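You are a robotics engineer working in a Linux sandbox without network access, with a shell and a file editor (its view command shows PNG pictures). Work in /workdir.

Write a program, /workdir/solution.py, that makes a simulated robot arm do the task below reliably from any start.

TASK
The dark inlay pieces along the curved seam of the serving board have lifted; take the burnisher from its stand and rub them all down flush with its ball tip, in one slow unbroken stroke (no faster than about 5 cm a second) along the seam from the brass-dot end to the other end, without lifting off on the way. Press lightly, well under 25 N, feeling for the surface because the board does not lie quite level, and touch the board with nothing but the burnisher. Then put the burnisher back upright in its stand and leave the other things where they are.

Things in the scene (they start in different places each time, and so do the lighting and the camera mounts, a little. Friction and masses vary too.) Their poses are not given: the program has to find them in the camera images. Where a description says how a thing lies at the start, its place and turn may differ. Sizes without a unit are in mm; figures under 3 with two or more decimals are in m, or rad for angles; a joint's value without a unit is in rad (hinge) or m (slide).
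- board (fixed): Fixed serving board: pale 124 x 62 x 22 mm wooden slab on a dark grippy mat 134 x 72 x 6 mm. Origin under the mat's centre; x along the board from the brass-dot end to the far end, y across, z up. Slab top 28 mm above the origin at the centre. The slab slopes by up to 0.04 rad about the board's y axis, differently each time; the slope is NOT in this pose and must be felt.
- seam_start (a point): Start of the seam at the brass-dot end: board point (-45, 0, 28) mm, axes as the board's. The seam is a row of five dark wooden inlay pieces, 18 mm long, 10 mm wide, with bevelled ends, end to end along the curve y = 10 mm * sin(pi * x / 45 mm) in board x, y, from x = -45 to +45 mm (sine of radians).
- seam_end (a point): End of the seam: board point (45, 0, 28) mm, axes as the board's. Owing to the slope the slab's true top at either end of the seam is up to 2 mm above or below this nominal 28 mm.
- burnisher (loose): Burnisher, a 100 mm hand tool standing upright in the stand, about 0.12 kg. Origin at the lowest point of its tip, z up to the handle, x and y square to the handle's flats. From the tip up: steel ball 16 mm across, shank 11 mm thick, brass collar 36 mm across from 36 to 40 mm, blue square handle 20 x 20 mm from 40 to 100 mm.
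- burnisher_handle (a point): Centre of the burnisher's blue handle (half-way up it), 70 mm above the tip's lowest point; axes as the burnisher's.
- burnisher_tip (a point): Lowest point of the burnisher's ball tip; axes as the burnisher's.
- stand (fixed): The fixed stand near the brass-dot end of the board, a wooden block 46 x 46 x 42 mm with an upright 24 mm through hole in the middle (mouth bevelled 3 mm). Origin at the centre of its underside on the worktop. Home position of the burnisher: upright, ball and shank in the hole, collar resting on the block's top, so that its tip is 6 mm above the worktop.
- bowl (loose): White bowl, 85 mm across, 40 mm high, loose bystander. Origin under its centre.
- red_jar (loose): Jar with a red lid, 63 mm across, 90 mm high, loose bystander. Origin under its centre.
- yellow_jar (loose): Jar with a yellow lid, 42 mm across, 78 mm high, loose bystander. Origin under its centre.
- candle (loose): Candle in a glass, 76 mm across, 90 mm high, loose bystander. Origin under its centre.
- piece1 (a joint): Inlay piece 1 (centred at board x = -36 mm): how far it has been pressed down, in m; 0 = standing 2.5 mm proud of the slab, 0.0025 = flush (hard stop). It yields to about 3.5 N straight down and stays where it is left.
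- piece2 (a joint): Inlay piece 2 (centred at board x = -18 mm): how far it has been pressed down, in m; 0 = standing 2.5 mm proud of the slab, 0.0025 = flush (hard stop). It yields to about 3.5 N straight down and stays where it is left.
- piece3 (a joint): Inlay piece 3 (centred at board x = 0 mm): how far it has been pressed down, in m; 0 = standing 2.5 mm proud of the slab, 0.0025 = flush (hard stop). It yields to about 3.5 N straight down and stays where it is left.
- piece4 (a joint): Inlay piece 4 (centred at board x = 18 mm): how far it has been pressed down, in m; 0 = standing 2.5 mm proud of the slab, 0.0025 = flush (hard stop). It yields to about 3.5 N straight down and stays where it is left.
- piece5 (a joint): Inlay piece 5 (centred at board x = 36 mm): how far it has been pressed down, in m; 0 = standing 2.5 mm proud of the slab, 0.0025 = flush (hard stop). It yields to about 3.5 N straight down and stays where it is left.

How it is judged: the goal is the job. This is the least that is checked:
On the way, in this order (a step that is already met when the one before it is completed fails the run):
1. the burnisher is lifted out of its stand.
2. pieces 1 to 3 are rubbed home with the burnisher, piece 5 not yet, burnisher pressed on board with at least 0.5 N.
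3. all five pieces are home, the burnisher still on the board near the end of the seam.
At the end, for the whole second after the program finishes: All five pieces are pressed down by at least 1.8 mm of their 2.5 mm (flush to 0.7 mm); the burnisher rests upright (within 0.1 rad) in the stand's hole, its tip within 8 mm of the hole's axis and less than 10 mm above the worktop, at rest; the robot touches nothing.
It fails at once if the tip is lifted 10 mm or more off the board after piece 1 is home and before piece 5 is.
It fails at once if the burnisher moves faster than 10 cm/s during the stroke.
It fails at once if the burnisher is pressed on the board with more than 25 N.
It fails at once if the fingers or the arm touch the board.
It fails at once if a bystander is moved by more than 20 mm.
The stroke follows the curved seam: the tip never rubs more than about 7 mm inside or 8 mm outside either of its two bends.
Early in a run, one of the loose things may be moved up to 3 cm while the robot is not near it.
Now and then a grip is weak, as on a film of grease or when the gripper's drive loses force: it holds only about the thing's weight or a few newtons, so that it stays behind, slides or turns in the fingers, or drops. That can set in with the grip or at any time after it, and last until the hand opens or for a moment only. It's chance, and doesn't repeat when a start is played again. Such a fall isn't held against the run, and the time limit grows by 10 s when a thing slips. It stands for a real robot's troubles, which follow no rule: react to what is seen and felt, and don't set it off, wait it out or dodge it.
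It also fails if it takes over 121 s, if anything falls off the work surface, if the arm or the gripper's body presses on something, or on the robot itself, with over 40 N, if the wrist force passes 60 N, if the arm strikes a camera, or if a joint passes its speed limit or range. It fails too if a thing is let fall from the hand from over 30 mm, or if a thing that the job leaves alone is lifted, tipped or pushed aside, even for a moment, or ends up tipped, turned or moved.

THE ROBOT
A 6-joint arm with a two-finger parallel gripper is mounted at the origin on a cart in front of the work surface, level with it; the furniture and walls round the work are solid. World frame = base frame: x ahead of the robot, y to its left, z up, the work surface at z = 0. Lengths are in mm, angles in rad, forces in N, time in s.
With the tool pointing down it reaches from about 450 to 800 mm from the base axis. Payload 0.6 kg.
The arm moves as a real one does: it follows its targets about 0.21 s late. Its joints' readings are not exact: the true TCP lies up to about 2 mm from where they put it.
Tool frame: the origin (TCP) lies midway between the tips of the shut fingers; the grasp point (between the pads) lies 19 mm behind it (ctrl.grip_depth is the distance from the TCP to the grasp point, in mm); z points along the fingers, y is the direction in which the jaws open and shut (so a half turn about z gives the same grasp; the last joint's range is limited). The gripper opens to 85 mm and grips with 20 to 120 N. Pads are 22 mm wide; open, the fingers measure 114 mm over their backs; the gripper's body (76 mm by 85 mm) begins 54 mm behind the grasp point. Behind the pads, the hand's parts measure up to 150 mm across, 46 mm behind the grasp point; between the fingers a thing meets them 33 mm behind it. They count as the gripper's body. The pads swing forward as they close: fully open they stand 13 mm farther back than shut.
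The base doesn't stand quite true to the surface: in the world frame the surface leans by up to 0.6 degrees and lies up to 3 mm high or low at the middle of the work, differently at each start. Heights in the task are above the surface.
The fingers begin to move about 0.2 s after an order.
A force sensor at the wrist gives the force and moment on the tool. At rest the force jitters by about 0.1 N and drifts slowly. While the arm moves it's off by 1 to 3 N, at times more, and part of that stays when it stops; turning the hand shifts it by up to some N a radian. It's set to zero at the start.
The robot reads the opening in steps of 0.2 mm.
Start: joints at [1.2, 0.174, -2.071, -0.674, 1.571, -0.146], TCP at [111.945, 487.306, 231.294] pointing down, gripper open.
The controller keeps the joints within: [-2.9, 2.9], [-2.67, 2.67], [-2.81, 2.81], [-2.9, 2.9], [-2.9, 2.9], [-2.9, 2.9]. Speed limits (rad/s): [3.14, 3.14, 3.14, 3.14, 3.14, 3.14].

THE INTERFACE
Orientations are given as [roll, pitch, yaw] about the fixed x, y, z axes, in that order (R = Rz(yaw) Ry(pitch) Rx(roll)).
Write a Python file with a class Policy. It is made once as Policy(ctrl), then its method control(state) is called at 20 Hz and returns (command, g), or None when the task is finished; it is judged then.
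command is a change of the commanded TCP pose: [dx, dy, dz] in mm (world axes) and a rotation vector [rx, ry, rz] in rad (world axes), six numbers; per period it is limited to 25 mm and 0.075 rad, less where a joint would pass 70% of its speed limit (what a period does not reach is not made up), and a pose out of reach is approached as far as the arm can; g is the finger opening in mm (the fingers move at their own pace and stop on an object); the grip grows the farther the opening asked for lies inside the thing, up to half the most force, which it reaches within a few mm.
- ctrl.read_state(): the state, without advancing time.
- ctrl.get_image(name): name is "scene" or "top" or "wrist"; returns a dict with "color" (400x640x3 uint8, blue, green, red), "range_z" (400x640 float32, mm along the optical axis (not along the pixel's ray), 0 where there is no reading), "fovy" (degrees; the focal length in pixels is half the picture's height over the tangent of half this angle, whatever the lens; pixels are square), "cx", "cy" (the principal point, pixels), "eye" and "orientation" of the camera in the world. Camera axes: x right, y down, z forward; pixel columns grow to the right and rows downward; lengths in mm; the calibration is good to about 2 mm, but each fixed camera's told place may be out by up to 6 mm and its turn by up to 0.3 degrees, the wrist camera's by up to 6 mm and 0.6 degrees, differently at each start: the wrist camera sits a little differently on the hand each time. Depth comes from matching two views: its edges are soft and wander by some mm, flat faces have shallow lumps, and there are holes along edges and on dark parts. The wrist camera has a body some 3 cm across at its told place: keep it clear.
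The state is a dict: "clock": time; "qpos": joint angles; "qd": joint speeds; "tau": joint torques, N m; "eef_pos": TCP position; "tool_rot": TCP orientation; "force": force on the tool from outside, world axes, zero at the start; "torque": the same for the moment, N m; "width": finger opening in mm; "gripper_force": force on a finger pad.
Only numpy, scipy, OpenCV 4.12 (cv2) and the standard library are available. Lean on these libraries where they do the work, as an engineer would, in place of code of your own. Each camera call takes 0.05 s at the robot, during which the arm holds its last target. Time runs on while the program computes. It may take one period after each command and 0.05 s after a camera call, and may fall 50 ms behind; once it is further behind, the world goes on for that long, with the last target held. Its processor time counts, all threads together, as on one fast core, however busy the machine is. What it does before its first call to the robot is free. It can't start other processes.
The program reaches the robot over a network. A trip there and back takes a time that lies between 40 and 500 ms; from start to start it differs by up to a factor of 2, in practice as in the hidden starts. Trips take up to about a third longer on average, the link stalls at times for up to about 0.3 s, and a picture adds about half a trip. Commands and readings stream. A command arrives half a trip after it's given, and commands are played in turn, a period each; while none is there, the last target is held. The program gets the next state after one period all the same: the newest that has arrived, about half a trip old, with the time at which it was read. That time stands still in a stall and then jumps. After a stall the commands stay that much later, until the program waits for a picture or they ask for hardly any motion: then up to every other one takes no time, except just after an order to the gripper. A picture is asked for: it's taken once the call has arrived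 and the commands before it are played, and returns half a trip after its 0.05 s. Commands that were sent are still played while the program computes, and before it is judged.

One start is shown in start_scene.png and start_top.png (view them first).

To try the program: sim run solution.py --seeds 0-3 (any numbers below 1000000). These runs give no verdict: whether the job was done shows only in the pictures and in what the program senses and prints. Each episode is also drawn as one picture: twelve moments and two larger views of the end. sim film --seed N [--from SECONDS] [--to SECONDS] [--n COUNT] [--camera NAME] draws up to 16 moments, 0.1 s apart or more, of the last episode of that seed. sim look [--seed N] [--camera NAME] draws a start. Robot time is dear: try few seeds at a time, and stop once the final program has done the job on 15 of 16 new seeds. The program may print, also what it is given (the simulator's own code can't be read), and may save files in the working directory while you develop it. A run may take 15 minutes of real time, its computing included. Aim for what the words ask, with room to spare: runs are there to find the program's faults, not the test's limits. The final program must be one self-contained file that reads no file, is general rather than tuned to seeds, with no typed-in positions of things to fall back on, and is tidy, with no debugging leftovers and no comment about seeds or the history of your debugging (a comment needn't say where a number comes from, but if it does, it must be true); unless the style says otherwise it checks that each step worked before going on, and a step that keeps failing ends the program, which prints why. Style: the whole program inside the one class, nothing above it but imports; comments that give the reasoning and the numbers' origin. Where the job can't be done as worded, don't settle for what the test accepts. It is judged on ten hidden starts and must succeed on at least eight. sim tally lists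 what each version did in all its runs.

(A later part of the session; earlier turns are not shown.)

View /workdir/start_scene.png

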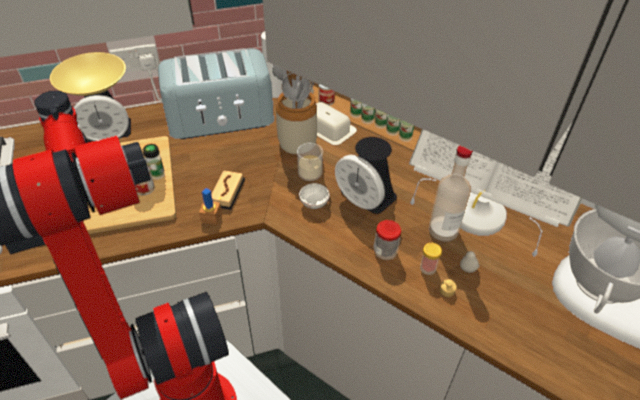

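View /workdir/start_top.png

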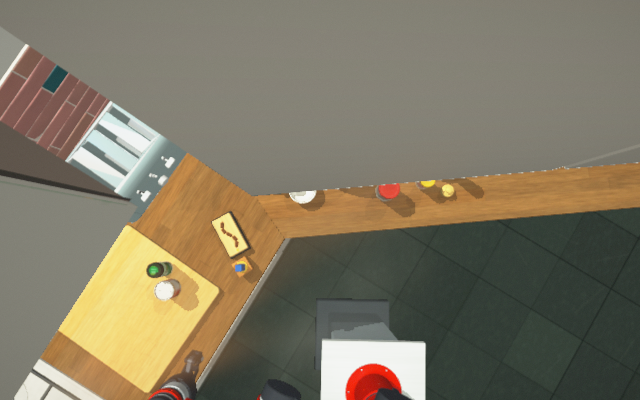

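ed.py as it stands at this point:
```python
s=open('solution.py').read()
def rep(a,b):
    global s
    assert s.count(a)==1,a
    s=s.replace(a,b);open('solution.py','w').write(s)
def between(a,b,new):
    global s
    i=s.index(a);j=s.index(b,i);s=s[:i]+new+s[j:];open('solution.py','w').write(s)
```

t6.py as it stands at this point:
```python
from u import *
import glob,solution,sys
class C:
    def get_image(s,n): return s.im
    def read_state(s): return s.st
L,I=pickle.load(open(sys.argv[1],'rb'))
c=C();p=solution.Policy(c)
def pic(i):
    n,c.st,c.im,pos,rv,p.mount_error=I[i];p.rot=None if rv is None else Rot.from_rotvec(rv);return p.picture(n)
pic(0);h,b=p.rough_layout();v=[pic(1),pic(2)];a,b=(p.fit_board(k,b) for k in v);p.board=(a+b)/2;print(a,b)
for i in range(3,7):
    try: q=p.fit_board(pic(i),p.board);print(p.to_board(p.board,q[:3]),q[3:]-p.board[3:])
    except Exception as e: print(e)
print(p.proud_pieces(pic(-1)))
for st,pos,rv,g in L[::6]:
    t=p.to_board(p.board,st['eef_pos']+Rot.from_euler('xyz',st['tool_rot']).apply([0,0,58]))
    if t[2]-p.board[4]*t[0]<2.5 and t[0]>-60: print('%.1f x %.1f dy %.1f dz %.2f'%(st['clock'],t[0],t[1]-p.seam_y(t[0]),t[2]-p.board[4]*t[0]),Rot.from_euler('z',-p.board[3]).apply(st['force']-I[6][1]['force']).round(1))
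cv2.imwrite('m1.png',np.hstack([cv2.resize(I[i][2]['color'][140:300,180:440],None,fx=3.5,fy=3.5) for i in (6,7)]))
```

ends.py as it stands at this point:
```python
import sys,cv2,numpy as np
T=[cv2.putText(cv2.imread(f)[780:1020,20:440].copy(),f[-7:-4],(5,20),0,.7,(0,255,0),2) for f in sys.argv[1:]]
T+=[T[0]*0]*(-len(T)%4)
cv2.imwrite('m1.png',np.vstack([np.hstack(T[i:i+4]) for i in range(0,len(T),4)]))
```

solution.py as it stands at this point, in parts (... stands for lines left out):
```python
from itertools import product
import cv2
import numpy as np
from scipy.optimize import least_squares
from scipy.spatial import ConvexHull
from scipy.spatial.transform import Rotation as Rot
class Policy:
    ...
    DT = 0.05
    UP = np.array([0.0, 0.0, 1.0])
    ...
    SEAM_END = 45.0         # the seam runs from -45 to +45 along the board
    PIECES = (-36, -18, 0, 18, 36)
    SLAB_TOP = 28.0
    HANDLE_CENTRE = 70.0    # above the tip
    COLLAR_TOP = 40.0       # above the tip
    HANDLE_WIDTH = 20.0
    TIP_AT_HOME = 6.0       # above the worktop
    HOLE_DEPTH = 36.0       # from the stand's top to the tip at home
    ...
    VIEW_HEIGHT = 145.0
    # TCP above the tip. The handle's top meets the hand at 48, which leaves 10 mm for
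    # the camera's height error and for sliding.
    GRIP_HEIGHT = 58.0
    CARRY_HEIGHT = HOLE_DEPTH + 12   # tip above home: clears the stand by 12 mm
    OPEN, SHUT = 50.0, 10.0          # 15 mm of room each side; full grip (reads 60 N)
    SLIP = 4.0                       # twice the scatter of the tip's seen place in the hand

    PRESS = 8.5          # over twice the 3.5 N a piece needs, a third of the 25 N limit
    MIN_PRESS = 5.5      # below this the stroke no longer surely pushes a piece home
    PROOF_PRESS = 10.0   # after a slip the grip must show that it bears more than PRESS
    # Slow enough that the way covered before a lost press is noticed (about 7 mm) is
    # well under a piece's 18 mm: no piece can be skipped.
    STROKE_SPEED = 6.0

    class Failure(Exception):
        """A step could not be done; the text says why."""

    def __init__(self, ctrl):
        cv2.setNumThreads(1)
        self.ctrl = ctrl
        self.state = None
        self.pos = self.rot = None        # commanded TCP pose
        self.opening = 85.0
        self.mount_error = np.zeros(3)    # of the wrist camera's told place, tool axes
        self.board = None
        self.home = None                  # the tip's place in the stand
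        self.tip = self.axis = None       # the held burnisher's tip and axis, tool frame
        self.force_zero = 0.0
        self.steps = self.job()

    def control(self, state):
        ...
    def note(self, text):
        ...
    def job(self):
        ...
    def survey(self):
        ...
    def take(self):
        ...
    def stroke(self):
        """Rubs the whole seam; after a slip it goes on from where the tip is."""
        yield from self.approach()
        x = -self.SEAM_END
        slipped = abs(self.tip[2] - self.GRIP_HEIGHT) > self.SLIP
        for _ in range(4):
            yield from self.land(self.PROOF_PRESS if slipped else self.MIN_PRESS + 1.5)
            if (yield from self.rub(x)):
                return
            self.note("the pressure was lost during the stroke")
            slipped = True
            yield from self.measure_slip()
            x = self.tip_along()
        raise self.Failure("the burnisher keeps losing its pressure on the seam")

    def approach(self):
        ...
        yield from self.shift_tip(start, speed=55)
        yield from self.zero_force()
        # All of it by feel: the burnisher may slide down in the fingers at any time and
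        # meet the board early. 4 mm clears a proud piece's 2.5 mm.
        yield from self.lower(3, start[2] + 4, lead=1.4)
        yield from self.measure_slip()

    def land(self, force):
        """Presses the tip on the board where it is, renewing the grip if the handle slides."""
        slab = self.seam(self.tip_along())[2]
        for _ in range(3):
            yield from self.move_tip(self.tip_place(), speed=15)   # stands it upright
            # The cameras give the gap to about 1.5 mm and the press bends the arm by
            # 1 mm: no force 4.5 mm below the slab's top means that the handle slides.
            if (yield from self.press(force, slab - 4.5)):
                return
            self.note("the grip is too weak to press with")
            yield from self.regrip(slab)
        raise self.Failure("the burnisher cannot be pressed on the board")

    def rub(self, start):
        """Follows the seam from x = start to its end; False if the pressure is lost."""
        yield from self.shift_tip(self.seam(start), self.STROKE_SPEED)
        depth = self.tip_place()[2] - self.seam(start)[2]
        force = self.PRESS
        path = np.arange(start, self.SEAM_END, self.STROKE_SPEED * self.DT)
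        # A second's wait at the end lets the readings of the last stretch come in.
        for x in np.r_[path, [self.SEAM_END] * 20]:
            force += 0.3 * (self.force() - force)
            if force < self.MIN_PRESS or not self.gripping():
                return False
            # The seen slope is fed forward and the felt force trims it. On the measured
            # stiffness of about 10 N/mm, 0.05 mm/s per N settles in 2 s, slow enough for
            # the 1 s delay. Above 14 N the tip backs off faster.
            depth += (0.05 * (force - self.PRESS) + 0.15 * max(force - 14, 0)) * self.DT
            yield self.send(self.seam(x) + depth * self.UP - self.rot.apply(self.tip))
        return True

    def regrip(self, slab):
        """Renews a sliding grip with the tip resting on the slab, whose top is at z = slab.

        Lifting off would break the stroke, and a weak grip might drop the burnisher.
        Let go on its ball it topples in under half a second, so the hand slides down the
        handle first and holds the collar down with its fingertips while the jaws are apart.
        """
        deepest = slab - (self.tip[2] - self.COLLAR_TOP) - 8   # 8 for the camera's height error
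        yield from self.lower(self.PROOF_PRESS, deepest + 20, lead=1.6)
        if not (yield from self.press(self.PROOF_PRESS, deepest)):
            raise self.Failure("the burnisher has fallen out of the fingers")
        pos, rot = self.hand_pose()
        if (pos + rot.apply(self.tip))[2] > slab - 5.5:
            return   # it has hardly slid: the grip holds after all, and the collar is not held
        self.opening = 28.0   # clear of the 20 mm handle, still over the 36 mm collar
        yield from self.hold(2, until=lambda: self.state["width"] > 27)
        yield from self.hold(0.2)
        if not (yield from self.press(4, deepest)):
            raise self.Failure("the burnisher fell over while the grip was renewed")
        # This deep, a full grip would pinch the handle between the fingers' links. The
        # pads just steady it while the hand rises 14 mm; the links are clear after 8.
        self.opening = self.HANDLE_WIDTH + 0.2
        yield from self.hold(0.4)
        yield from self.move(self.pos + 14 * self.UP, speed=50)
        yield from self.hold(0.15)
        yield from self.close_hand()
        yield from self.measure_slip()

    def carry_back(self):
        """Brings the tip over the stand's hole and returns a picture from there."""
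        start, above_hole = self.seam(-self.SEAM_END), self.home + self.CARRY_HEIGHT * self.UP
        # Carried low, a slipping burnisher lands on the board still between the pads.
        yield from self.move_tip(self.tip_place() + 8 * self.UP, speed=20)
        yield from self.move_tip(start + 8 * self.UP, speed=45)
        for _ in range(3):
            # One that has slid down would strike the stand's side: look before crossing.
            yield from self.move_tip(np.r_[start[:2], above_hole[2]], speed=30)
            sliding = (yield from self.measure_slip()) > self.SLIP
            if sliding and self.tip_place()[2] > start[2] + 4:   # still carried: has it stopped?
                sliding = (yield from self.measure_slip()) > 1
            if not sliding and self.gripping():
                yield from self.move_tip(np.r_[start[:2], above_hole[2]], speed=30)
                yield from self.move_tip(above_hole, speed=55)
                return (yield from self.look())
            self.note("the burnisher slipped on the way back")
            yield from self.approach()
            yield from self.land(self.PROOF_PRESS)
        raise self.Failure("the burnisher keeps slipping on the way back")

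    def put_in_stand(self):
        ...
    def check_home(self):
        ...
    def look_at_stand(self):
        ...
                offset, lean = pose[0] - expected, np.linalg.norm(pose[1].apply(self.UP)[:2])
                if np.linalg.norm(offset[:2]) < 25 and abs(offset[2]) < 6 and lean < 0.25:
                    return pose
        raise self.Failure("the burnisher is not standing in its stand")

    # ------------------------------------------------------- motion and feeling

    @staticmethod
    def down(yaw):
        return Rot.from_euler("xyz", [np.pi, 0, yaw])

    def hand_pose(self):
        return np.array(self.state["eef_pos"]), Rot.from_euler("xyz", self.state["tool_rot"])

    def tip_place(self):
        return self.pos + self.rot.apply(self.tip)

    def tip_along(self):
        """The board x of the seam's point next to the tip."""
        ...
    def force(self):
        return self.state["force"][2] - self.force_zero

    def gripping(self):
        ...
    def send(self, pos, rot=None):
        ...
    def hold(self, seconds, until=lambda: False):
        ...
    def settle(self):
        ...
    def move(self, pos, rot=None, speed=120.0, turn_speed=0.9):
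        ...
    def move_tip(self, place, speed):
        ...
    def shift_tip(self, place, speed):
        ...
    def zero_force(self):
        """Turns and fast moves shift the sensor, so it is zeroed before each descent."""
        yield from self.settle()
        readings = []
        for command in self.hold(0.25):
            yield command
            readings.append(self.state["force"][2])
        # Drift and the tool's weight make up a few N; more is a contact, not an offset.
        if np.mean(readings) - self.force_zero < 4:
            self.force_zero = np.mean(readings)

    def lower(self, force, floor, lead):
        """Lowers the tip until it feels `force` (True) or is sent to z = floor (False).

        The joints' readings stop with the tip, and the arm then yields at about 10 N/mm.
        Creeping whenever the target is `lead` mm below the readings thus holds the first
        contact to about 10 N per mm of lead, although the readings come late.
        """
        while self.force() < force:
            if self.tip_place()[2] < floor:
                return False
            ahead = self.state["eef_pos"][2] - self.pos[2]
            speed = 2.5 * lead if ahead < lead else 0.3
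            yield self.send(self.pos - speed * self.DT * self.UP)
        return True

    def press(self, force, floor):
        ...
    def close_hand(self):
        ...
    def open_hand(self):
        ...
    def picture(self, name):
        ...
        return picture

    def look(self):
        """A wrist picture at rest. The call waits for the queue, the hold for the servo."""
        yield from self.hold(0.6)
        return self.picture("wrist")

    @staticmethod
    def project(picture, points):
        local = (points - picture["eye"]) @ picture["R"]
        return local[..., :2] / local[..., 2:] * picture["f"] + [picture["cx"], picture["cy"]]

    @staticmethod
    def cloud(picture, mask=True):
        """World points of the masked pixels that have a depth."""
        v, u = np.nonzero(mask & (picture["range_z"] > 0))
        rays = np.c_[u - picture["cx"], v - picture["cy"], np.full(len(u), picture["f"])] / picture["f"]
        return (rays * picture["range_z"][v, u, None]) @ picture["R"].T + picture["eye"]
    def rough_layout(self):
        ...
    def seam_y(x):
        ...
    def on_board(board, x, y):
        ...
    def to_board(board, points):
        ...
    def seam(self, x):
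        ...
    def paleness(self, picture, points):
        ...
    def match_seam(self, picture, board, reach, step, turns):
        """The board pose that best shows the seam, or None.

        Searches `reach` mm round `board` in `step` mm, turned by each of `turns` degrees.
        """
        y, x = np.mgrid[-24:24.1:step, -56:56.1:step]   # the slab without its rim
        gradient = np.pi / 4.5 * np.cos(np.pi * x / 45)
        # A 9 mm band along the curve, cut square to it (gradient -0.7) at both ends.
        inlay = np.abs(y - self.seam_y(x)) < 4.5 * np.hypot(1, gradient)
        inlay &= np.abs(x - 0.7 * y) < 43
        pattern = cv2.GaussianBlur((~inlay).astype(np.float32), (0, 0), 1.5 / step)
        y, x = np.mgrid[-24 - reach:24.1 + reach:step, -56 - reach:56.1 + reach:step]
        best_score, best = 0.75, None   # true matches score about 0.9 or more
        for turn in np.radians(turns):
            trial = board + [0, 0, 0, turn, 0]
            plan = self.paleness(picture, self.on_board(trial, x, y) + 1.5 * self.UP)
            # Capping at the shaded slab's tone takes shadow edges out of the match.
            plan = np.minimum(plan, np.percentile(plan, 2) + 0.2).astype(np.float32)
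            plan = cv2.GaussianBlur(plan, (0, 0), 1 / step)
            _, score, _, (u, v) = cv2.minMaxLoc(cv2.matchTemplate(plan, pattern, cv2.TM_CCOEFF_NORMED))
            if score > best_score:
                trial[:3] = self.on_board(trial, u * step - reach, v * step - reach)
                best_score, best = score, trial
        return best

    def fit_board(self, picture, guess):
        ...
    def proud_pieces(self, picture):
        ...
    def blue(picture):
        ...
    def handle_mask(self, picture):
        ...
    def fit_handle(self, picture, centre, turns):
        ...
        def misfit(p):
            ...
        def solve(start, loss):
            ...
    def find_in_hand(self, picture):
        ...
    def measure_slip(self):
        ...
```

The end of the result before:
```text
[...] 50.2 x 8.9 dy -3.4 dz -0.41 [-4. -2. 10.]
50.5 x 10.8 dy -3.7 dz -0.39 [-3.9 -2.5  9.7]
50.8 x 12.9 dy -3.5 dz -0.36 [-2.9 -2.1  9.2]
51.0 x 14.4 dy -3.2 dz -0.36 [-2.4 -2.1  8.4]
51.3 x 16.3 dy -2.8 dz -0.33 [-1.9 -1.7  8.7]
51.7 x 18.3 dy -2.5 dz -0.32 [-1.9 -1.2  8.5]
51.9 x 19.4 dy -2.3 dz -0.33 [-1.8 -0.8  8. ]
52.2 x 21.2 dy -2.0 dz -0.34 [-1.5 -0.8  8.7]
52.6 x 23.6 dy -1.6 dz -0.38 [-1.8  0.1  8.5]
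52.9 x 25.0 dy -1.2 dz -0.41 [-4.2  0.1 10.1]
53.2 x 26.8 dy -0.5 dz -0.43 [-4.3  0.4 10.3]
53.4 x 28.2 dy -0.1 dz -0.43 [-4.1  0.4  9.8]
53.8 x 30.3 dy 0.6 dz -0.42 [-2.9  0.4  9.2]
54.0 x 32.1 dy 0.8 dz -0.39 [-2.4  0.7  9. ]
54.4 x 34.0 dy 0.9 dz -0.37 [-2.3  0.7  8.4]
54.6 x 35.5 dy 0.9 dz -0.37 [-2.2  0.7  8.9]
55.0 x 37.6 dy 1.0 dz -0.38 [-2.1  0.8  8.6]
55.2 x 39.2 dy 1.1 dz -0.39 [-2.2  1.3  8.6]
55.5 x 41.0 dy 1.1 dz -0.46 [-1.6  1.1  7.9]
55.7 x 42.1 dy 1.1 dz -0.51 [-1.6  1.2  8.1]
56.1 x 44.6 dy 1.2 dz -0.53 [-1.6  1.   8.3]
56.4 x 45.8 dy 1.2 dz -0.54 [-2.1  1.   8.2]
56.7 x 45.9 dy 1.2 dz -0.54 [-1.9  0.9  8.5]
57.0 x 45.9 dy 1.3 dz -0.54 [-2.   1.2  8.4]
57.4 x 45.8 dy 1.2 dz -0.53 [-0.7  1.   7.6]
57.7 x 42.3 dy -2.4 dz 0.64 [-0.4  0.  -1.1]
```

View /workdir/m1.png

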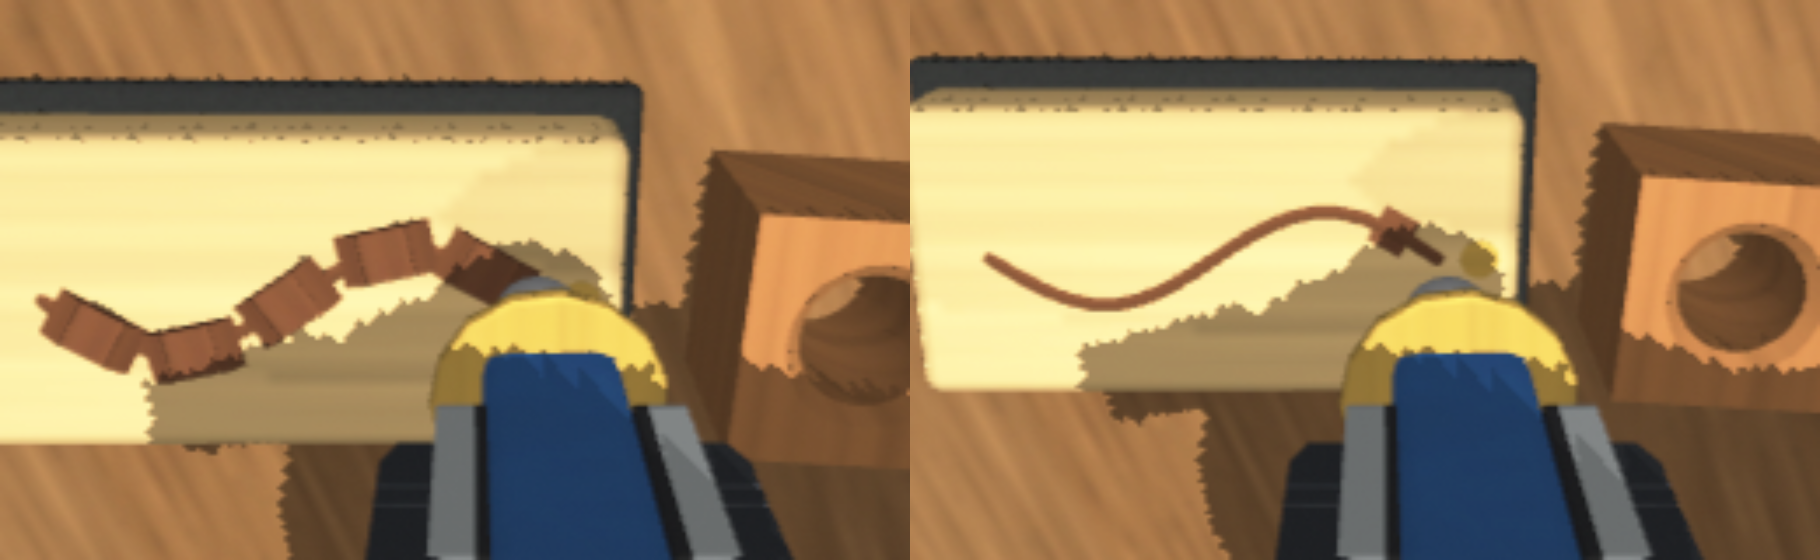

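```bash
cd /workdir; python3 - <<'E'
from ed import *
between("    PRESS = 8.5","    # Slow enough",'''    # A nearly flush piece shares the ball's load with the slab, so it takes twice its
    # 3.5 N to go right home. PRESS adds room for the sensor's error: 40 % of the limit.
    PRESS = 10.0
    LANDING_PRESS = 8.5   # the late readings let it run on to about PRESS
    MIN_PRESS = 6.5       # less than this in the stroke means that the handle slides
''')
rep("        slipped = abs(self.tip[2] - self.GRIP_HEIGHT) > self.SLIP\n","")
rep("self.land(self.PROOF_PRESS if slipped else self.MIN_PRESS + 1.5)","self.land()")
rep("            slipped = True\n","")
rep("self.land(self.PROOF_PRESS)","self.land()")
rep("def land(self, force)","def land(self)")
rep("self.press(force, slab - 4.5)","self.press(self.LANDING_PRESS, slab - 4.5)")
rep("self.lower(self.PROOF_PRESS,","self.lower(self.LANDING_PRESS,")
rep("self.press(self.PROOF_PRESS,","self.press(self.LANDING_PRESS,")
rep("        force = self.PRESS\n","        force, drag = self.PRESS, 0.0\n        backwards = -Rot.from_euler(\"z\", self.board[3]).apply([1, 0, 0])\n")
rep("Above 14 N","Above 15 N");rep("force - 14, 0","force - 15, 0")
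rep("""            yield self.send(self.seam(x) + depth * self.UP - self.rot.apply(self.tip))
""","""            # Across the board the arm was measured to bend about 2 mm per N, so drag would
            # make the tip cut the bends. Drag acts along the seam: its part across the board
            # is the felt part along it times the seam's gradient. Lead by that bending.
            drag += self.DT * ((self.state["force"] - self.force_zero) @ backwards - drag)
            y = self.seam_y(x) + 2 * np.clip(drag, 0, 5) * self.seam_gradient(x)
            tip = self.on_board(self.board, x, y) + depth * self.UP
            yield self.send(tip - self.rot.apply(self.tip))
""")
rep("        gradient = np.pi / 4.5 * np.cos(np.pi * x / 45)\n","")
rep("np.hypot(1, gradient)","np.hypot(1, self.seam_gradient(x))")
rep("    @staticmethod\n    def on_board","    @staticmethod\n    def seam_gradient(x):\n        return 10 * np.pi / 45 * np.cos(np.pi * x / 45)\n\n    @staticmethod\n    def on_board")
rep("self.force_zero = 0.0","self.force_zero = np.zeros(3)")
rep("""        return self.state["force"][2] - self.force_zero""","""        \"\"\"The upward force on the tool.\"\"\"
        return self.state["force"][2] - self.force_zero[2]""")
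rep("""readings.append(self.state["force"][2])""","""readings.append(self.state["force"])
        mean = np.mean(readings, axis=0)""")
rep("""        if np.mean(readings) - self.force_zero < 4:
            self.force_zero = np.mean(readings)""","""        if mean[2] - self.force_zero[2] < 4:
            self.force_zero = mean""")
rep("-5:5:0.5]","-3:3:0.5]")
E
(cat solution.py harness.txt; echo STOP=70) > dbg.py; sim run dbg.py --seeds 202,207; for f in $(ls -t d/r*.pkl|head -2); do python3 t6.py $f | awk 'NR<7||NR%2'; done
```

```text
seed 202: ran (71.84 s, 0.54 s of it while the program computed)
  peaks (forces smoothed over 0.04 s; joint_speed as a share of its limit): {'wrist_N': 11.67, 'joint_speed': 0.41}
  printed:
       board [470.909 469.752  26.526   0.641   0.018] home [-99.131   3.056 -22.   ] mount [-4.442 -2.364 -0.   ]
       stand [-3.    -2.099 -0.132] [-0.005 -0.006]
       hand 18.5 [ 0.     0.    58.271] [0. 0.] moved 0.3
       hand 21.1 [ 0.     0.    58.219] [0. 0.] moved 0.1
       hand 35.4 [ 0.     0.    58.085] [0. 0.] moved 0.1
       rub F [ 6.957  9.625 11.833] depth -1.61 -2.00
       hand 62.4 [ 0.     0.    58.189] [0. 0.] moved 0.1
       hand 65.1 [ 0.     0.    58.127] [0. 0.] moved 0.1
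    saved d/r7188.pkl
seed 207: ran (71.83 s, 0.56 s of it while the program computed)
  peaks (forces smoothed over 0.04 s; joint_speed as a share of its limit): {'wrist_N': 10.91, 'joint_speed': 0.41}
  printed:
       board [430.507 458.545  32.957   0.576  -0.028] home [-111.146    5.867  -22.   ] mount [ 4.906 -4.053 -0.   ]
       stand [5.705 6.259 0.492] [ 0.01  -0.005]
       hand 18.7 [ 0.     0.    58.352] [0. 0.] moved 0.4
       hand 21.2 [ 0.     0.    58.208] [0. 0.] moved 0.1
       hand 35.1 [ 0.     0.    58.163] [0. 0.] moved 0.0
       rub F [ 7.181  9.535 11.962] depth -1.76 -2.10
       hand 62.3 [ 0.     0.    58.376] [0. 0.] moved 0.2
       hand 65.1 [ 0.    0.   58.22] [0. 0.] moved 0.2
    saved d/r244.pkl
seed 202 drawn, picture: /workdir/pics/film_46_202.png
seed 207 drawn, picture: /workdir/pics/film_46_207.png
2 run
[424.283 459.868  32.896   0.576  -0.03 ] [436.732 457.222  33.018   0.576  -0.025]
[-0.004 -0.5    0.368] [ 0.009 -0.026]
[ 0.004 -0.5    0.272] [ 0.009 -0.026]
[0.    0.    0.018] [ 0.009 -0.027]
[ 0.5    0.009 -0.044] [ 0.017 -0.027]
[]
37.3 x -44.9 dy -0.1 dz 2.07 [-0.1  0.1 -0.2]
37.8 x -44.9 dy -0.1 dz 1.42 [ 0.1  0.2 -0.2]
38.5 x -44.9 dy -0.1 dz 0.56 [ 0.2 -0.2 -0.3]
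39.1 x -44.7 dy 0.1 dz 0.11 [-0.9  0.3  1.6]
39.7 x -44.2 dy 0.8 dz -0.10 [-2.7  0.2  7.1]
40.3 x -44.1 dy 0.9 dz -0.12 [-3.   0.2  7.4]
40.9 x -43.9 dy 1.0 dz -0.14 [-3.4  0.2  7.9]
41.5 x -43.8 dy 1.2 dz -0.14 [-3.1  0.6  8.1]
42.1 x -43.6 dy 1.3 dz -0.17 [-3.3  0.4  8.7]
42.7 x -40.8 dy 0.0 dz -0.16 [-2.1  2.   7.6]
43.3 x -37.6 dy -1.4 dz -0.16 [-1.6  1.2  7.3]
43.9 x -33.9 dy -1.3 dz -0.19 [-1.9  0.9  8. ]
44.5 x -30.4 dy -0.9 dz -0.29 [-2.2  0.2  8. ]
45.1 x -26.9 dy -0.7 dz -0.32 [-4.3 -0.1 10.5]
45.6 x -23.8 dy -0.6 dz -0.31 [-3.5  0.2  9.7]
46.3 x -19.2 dy -0.6 dz -0.26 [-2.1 -0.1  8.9]
46.9 x -15.8 dy -0.6 dz -0.27 [-2.  -1.1  9.1]
47.5 x -11.8 dy -0.4 dz -0.35 [-1.5 -0.6  8.4]
48.0 x -8.8 dy -0.4 dz -0.40 [-3.  -1.5 10. ]
48.7 x -4.7 dy -1.1 dz -0.36 [-2.9 -2.3 10. ]
49.3 x -1.1 dy -0.2 dz -0.29 [-1.8 -1.3  8.6]
49.9 x 2.6 dy 0.2 dz -0.30 [-1.9 -0.8  9.3]
50.5 x 6.0 dy -0.3 dz -0.40 [-1.4 -1.   9.4]
51.1 x 9.6 dy -0.7 dz -0.40 [-3.7 -1.4 11.4]
51.7 x 13.1 dy -0.9 dz -0.38 [-2.8 -1.2 10.4]
52.2 x 16.7 dy -0.5 dz -0.33 [-2.5 -0.4 10.3]
52.9 x 20.4 dy -0.4 dz -0.34 [-1.9 -0.2  9.9]
53.5 x 23.6 dy -0.2 dz -0.39 [-1.9  0.2 10. ]
54.1 x 26.7 dy 0.1 dz -0.45 [-4.1  1.3 11.4]
54.7 x 30.2 dy 0.1 dz -0.44 [-2.7  1.6 10.6]
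55.3 x 34.2 dy -1.4 dz -0.40 [-1.4  1.6  9.4]
55.9 x 37.8 dy -1.9 dz -0.43 [-1.9  1.7  9.4]
56.4 x 40.8 dy -1.7 dz -0.54 [-1.8  1.1  9.3]
57.1 x 44.9 dy -1.4 dz -0.59 [-2.1  1.5  9.3]
57.7 x 46.4 dy -1.3 dz -0.59 [-1.4  1.1  9.3]
58.3 x 46.3 dy -1.4 dz -0.56 [0.8 1.6 7.9]
[471.818 464.803  26.74    0.637   0.023] [469.999 474.701  26.312   0.646   0.013]
[ 0.     0.    -0.328] [-0.009  0.015]
[ 0.     0.    -0.351] [-0.009  0.014]
[ 0.     0.    -0.199] [-0.009  0.013]
[ 0.5    0.    -0.156] [0.    0.013]
[]
37.6 x -44.9 dy -0.2 dz 2.10 [-0.  -0.1 -0.4]
38.2 x -44.9 dy -0.2 dz 1.24 [ 0.1 -0.2 -0.3]
38.8 x -44.9 dy -0.1 dz 0.82 [ 0.1  0.  -0.2]
39.3 x -44.7 dy 0.1 dz 0.25 [-2.   0.2  2.7]
40.0 x -44.3 dy 0.5 dz -0.12 [-3.3  0.3  6.6]
40.5 x -44.1 dy 0.7 dz -0.14 [-3.3  0.2  7.2]
41.1 x -44.0 dy 0.8 dz -0.17 [-3.6  0.3  7.9]
41.8 x -43.8 dy 0.9 dz -0.19 [-3.7  0.4  8.3]
42.4 x -43.7 dy 1.0 dz -0.19 [-3.6  0.6  8.6]
42.9 x -41.1 dy 0.3 dz -0.17 [-2.   2.   7.1]
43.6 x -37.0 dy -1.5 dz -0.18 [-1.7  0.9  7.3]
44.1 x -33.7 dy -1.1 dz -0.19 [-1.9  0.9  7.6]
44.8 x -29.8 dy -0.7 dz -0.33 [-2.4  0.7  8.1]
45.2 x -27.3 dy -0.6 dz -0.31 [-4.6  0.1 10.5]
46.0 x -22.5 dy -0.5 dz -0.28 [-2.6 -0.4  8.9]
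46.6 x -18.6 dy -0.8 dz -0.24 [-2.8 -0.5  8.8]
47.1 x -15.2 dy -0.8 dz -0.25 [-1.7 -0.9  8.6]
47.8 x -11.4 dy -0.5 dz -0.35 [-2.4 -1.   8.1]
48.3 x -8.2 dy -0.9 dz -0.35 [-4.4 -2.  11. ]
48.9 x -4.3 dy -1.3 dz -0.31 [-3.4 -2.2  9.4]
49.6 x -0.3 dy -0.0 dz -0.25 [-1.8 -1.8  8.7]
50.2 x 3.2 dy 0.2 dz -0.26 [-2.3 -1.   9.2]
50.8 x 6.8 dy -0.4 dz -0.38 [-3.  -1.1  9.9]
51.3 x 9.9 dy -0.9 dz -0.35 [-4.3 -2.  11.5]
51.9 x 13.3 dy -0.8 dz -0.32 [-3.  -1.8  9.9]
52.6 x 17.6 dy -0.3 dz -0.26 [-2.5 -0.3 10.1]
53.2 x 21.0 dy -0.4 dz -0.27 [-2.7 -0.5 10. ]
53.8 x 24.5 dy -0.2 dz -0.36 [-2.4 -0.   9.5]
54.4 x 27.7 dy 0.3 dz -0.37 [-4.   1.1 10.9]
55.0 x 31.6 dy -0.4 dz -0.31 [-2.4  1.6  9.7]
55.5 x 35.0 dy -1.6 dz -0.30 [-2.2  1.5  9.7]
56.2 x 38.7 dy -1.7 dz -0.34 [-1.8  1.1  9.5]
56.7 x 42.0 dy -1.4 dz -0.46 [-2.5  1.3 10.1]
57.4 x 45.9 dy -1.0 dz -0.47 [-2.2  1.1  9.3]
58.0 x 46.5 dy -1.0 dz -0.47 [-2.4  1.6  9.6]
58.6 x 44.8 dy -3.2 dz -0.29 [1.1 0.4 3.3]
```

```bash
cd /workdir; python3 - <<'E'
from ed import *
rep("""        depth = self.tip_place()[2] - self.seam(start)[2]
""","""        # The landing force sags by about 1.5 N as the tip breaks free: start a little deeper.
        depth = self.tip_place()[2] - self.seam(start)[2] - 0.4
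""")
rep("    LANDING_PRESS = 8.5   # the late readings let it run on to about PRESS","    LANDING_PRESS = 8.5   # more than the few N that a weak grip holds")
rep("MIN_PRESS = 6.5","MIN_PRESS = 6.0")
rep("""stiffness of about 10 N/mm, 0.05 mm/s per N settles in 2 s, slow enough for
            # the 1 s delay.""","""stiffness of 5 to 10 N/mm, 0.07 mm/s per N acts in 1.5 to 3 s, slow enough for
            # the 1 s delay.""")
rep("(0.05 * (force","(0.07 * (force")
rep("yields at about 10 N/mm.","yields at 10 N/mm or less.")
E
python3 -m pyflakes solution.py; sim run solution.py --seeds 300-307 | grep -v drawn; python3 ends.py $(ls pics/film_*_30?.png)
```

View /workdir/m1.png

```text
seed 300: ran (75.87 s, 0.68 s of it while the program computed)
  peaks (forces smoothed over 0.04 s; joint_speed as a share of its limit): {'wrist_N': 11.44, 'joint_speed': 0.41}
  printed:
    74.3 s: all five pieces are flush and the burnisher is upright in its stand.
seed 301: ran (78.27 s, 0.6 s of it while the program computed)
  peaks (forces smoothed over 0.04 s; joint_speed as a share of its limit): {'wrist_N': 11.36, 'joint_speed': 0.41}
  printed:
    76.8 s: all five pieces are flush and the burnisher is upright in its stand.
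seed 302: ran (76.68 s, 0.63 s of it while the program computed)
  peaks (forces smoothed over 0.04 s; joint_speed as a share of its limit): {'wrist_N': 12.15, 'joint_speed': 0.41}
  printed:
    75.1 s: all five pieces are flush and the burnisher is upright in its stand.
seed 303: ran (83.39 s, 0.73 s of it while the program computed)
  peaks (forces smoothed over 0.04 s; joint_speed as a share of its limit): {'wrist_N': 11.94, 'joint_speed': 0.41}
  printed:
    81.8 s: all five pieces are flush and the burnisher is upright in its stand.
seed 304: ran (79.78 s, 0.67 s of it while the program computed)
  peaks (forces smoothed over 0.04 s; joint_speed as a share of its limit): {'wrist_N': 12.51, 'joint_speed': 0.4}
  printed:
    78.2 s: all five pieces are flush and the burnisher is upright in its stand.
seed 305: ran (73.94 s, 0.66 s of it while the program computed)
  peaks (forces smoothed over 0.04 s; joint_speed as a share of its limit): {'wrist_N': 12.27, 'joint_speed': 0.41}
  printed:
    72.4 s: all five pieces are flush and the burnisher is upright in its stand.
seed 306: ran (76.57 s, 0.71 s of it while the program computed)
  peaks (forces smoothed over 0.04 s; joint_speed as a share of its limit): {'wrist_N': 11.93, 'joint_speed': 0.41}
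  printed:
    75.0 s: all five pieces are flush and the burnisher is upright in its stand.
seed 307: ran (90.15 s, 0.79 s of it while the program computed)
  peaks (forces smoothed over 0.04 s; joint_speed as a share of its limit): {'wrist_N': 12.09, 'joint_speed': 0.41}
  printed:
    24.8 s: the burnisher slipped on lifting.
    88.6 s: all five pieces are flush and the burnisher is upright in its stand.
8 run
```

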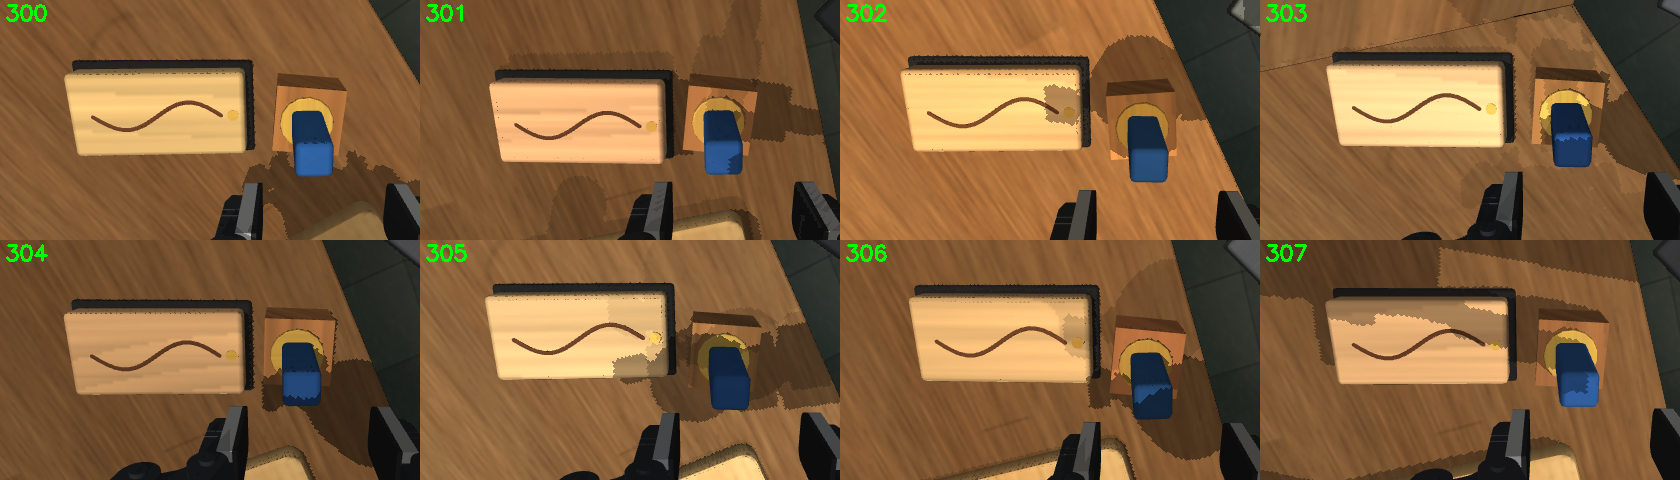

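```bash
cd /workdir; sim run solution.py --seeds 308-315 | grep -v drawn; python3 ends.py $(ls pics/film_*_30[89].png pics/film_*_31?.png); sim film --seed 307 --from 16 --to 27 --n 12 --camera wrist; cp $(ls -t pics/part*|head -1) m2.png
```

View /workdir/m1.png

View /workdir/m2.png

```text
seed 308: ran (79.46 s, 0.68 s of it while the program computed)
  peaks (forces smoothed over 0.04 s; joint_speed as a share of its limit): {'wrist_N': 11.22, 'joint_speed': 0.41}
  printed:
    77.9 s: all five pieces are flush and the burnisher is upright in its stand.
seed 309: ran (13.5 s, 0.07 s of it while the program computed)
  peaks (forces smoothed over 0.04 s; joint_speed as a share of its limit): {'wrist_N': 0.42, 'joint_speed': 0.41}
  printed:
    Stopped at 10.9 s: the wrist camera does not show the seam.
seed 310: ran (77.93 s, 0.61 s of it while the program computed)
  peaks (forces smoothed over 0.04 s; joint_speed as a share of its limit): {'wrist_N': 11.36, 'joint_speed': 0.41}
  printed:
    76.3 s: all five pieces are flush and the burnisher is upright in its stand.
seed 311: ran (100.02 s, 0.66 s of it while the program computed)
  peaks (forces smoothed over 0.04 s; joint_speed as a share of its limit): {'wrist_N': 12.64, 'joint_speed': 0.41}
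  printed:
    45.5 s: the grip is too weak to press with.
    98.5 s: all five pieces are flush and the burnisher is upright in its stand.
seed 312: ran (82.18 s, 0.81 s of it while the program computed)
  peaks (forces smoothed over 0.04 s; joint_speed as a share of its limit): {'wrist_N': 12.04, 'joint_speed': 0.41}
  printed:
    80.5 s: all five pieces are flush and the burnisher is upright in its stand.
seed 313: ran (76.59 s, 0.56 s of it while the program computed)
  peaks (forces smoothed over 0.04 s; joint_speed as a share of its limit): {'wrist_N': 11.44, 'joint_speed': 0.41}
  printed:
    75.0 s: all five pieces are flush and the burnisher is upright in its stand.
seed 314: ran (76.13 s, 0.59 s of it while the program computed)
  peaks (forces smoothed over 0.04 s; joint_speed as a share of its limit): {'wrist_N': 12.5, 'joint_speed': 0.41}
  printed:
    74.7 s: all five pieces are flush and the burnisher is upright in its stand.
seed 315: ran (79.5 s, 0.74 s of it while the program computed)
  peaks (forces smoothed over 0.04 s; joint_speed as a share of its limit): {'wrist_N': 10.73, 'joint_speed': 0.41}
  printed:
    77.8 s: all five pieces are flush and the burnisher is upright in its stand.
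8 run
picture: /workdir/pics/part_3_307.png
```

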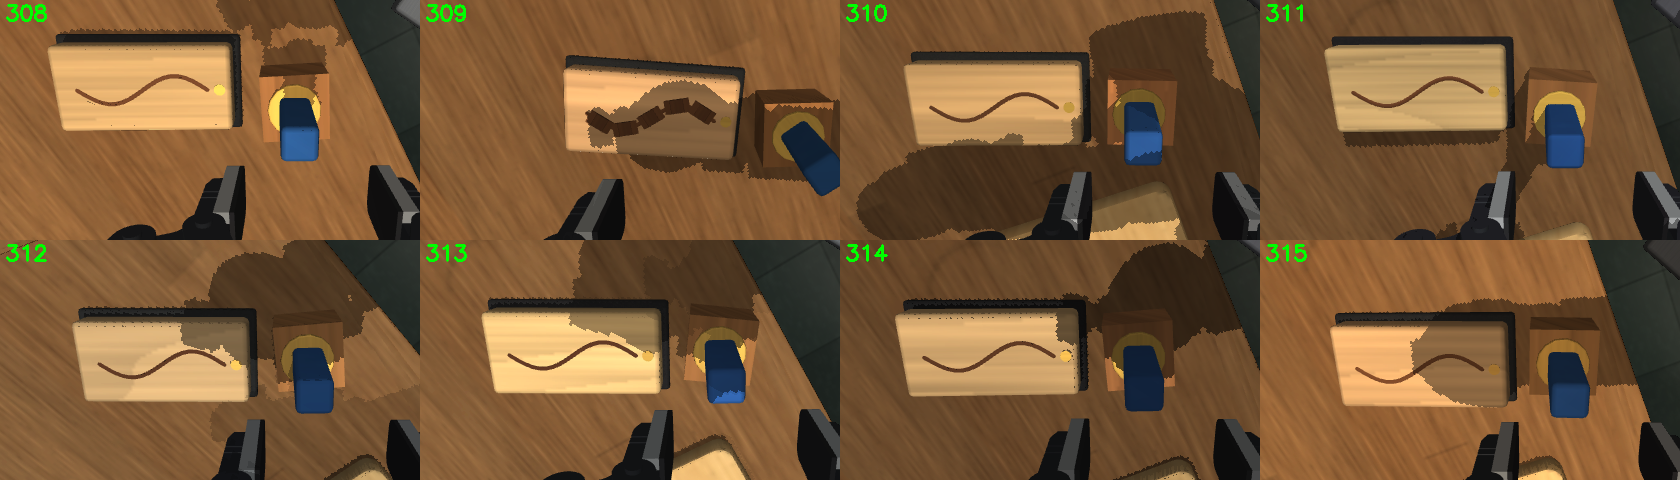

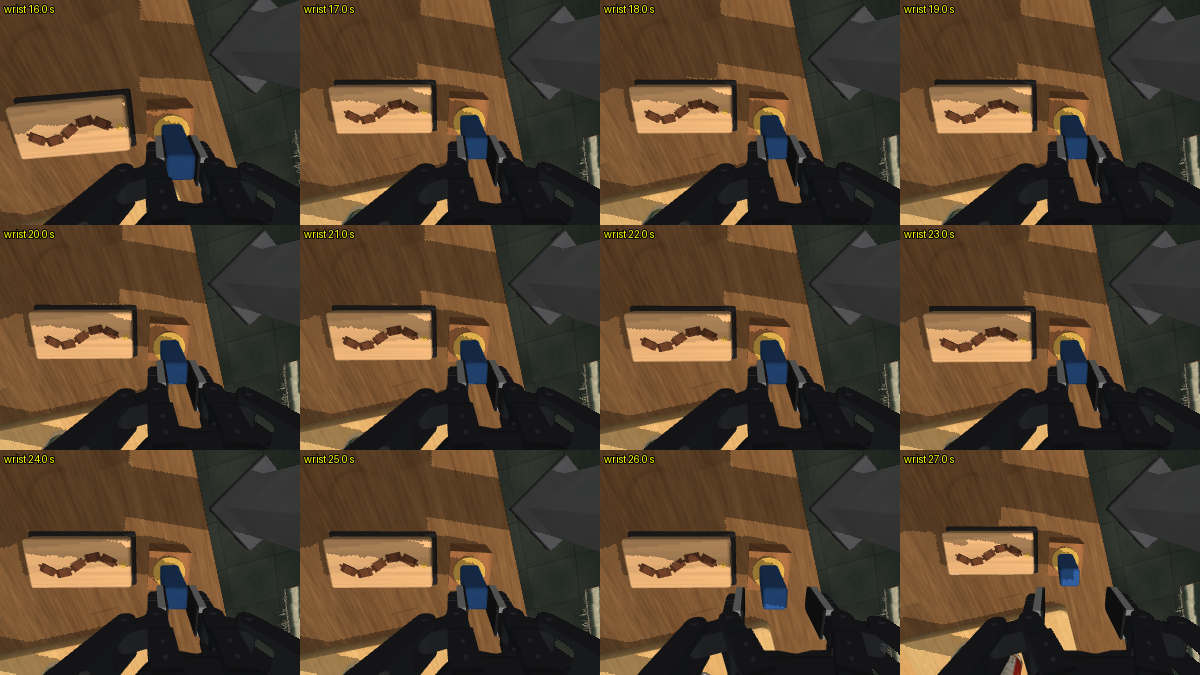

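```bash
cd /workdir; sim film --seed 309 --from 4.5 --to 10.7 --n 3 --camera wrist; cp $(ls -t pics/part*|head -1) m1.png; sim film --seed 311 --from 38 --to 66 --n 15 --camera wrist; cp $(ls -t pics/part*|head -1) m2.png; sim tally | tail -25; mkdir -p dev; mv p0.py p1.py t?.py u.py plot.py ed.py ends.py ex.py old.py dbg.py inj.* harness.txt d dev/; grep -niE "seed|debug|open\(" solution.py; ls
```

View /workdir/m1.png

View /workdir/m2.png

```text
picture: /workdir/pics/part_4_309.png
picture: /workdir/pics/part_5_311.png
versions 1-12: 19 runs
version 13, ex.py: 1 runs, on seeds 9; peak wrist force 7 N, highest fall 0 mm, largest shift of a thing to be left alone 0 mm
version 14, inj.py: 1 runs, on seeds 7; peak wrist force 10 N, highest fall 0 mm, largest shift of a thing to be left alone 0 mm
version 15, inj.py: 1 runs, on seeds 10; peak wrist force 1 N, highest fall 0 mm, largest shift of a thing to be left alone 0 mm
version 16, inj.py: 1 runs, on seeds 7; peak wrist force 10 N, highest fall 9 mm, largest shift of a thing to be left alone 0 mm
version 17, inj.py: 1 runs, on seeds 8; peak wrist force 12 N, highest fall 0 mm, largest shift of a thing to be left alone 0 mm
version 18, inj.py: 1 runs, on seeds 10; peak wrist force 10 N, highest fall 0 mm, largest shift of a thing to be left alone 0 mm
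version 19, solution.py: 8 runs, on seeds 100-107; peak wrist force 11 N, highest fall 0 mm, largest shift of a thing to be left alone 0 mm
version 20, dbg.py: 2 runs, on seeds 103,106; peak wrist force 11 N, highest fall 0 mm, largest shift of a thing to be left alone 0 mm
version 21, solution.py: 8 runs, on seeds 200-207; peak wrist force 11 N, highest fall 0 mm, largest shift of a thing to be left alone 0 mm
version 22, dbg.py: 1 runs, on seeds 202; peak wrist force 10 N, highest fall 0 mm, largest shift of a thing to be left alone 0 mm
version 23, dbg.py: 2 runs, on seeds 202,207; peak wrist force 12 N, highest fall 0 mm, largest shift of a thing to be left alone 0 mm
version 24, solution.py as it stands: 16 runs, on seeds 300-315; peak wrist force 13 N, highest fall 0 mm, largest shift of a thing to be left alone 0 mm
dev
m1.png
m2.png
pics
solution.py
start_scene.png
start_top.png
```

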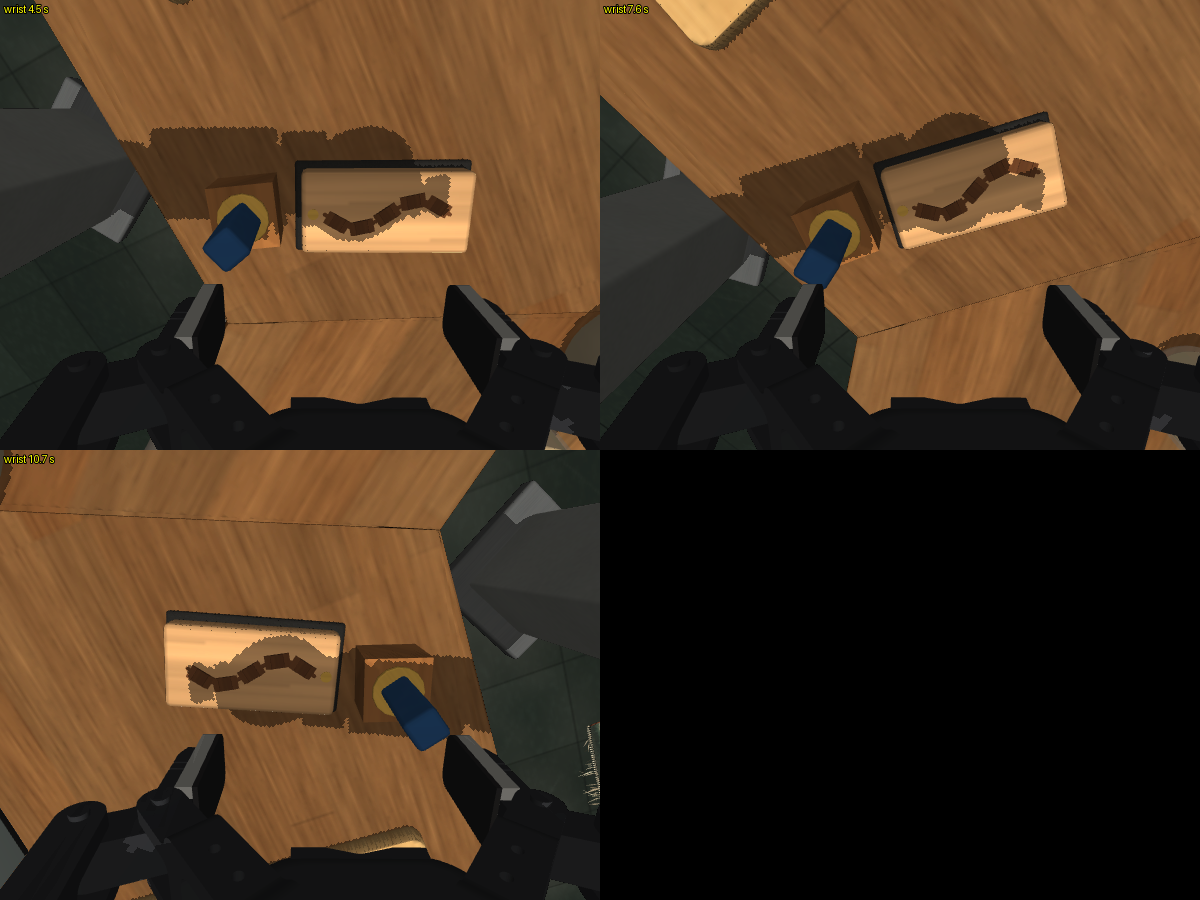

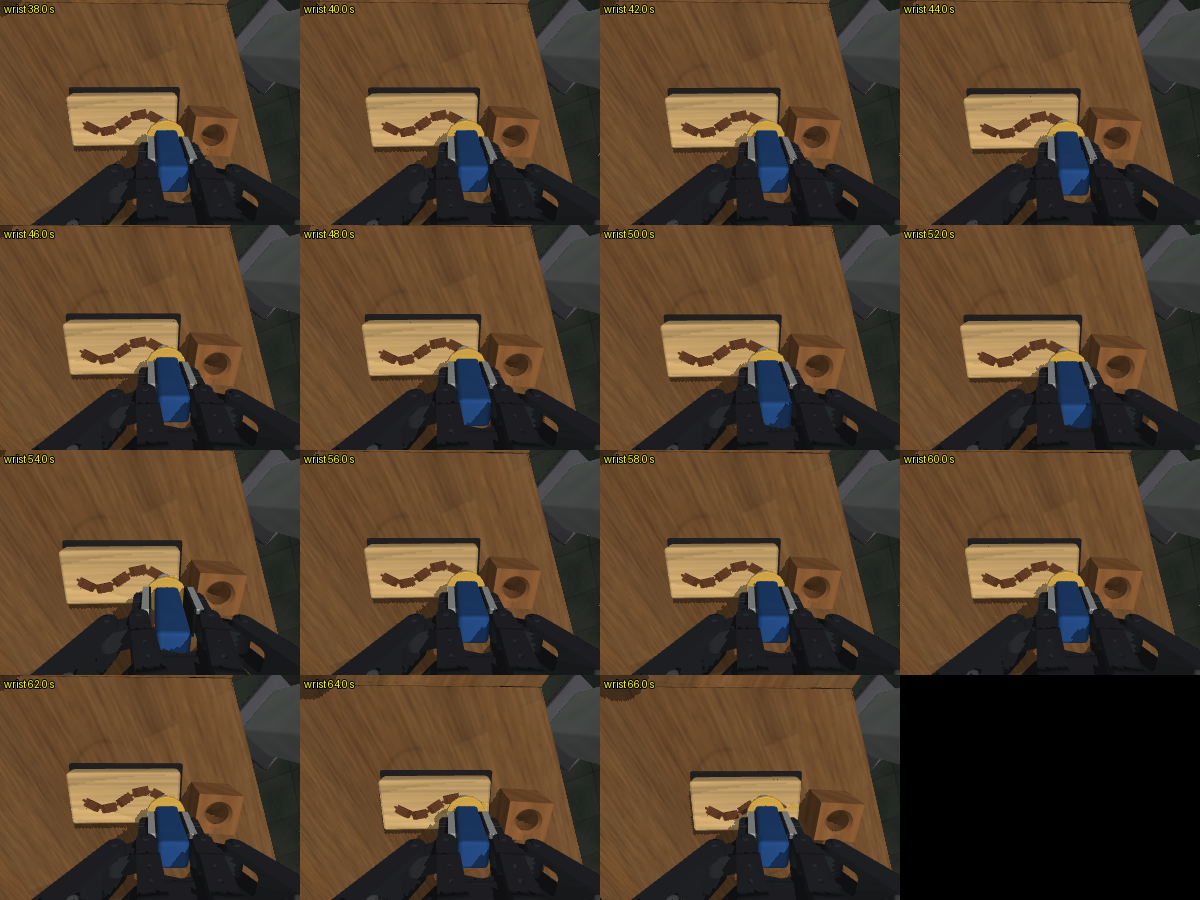

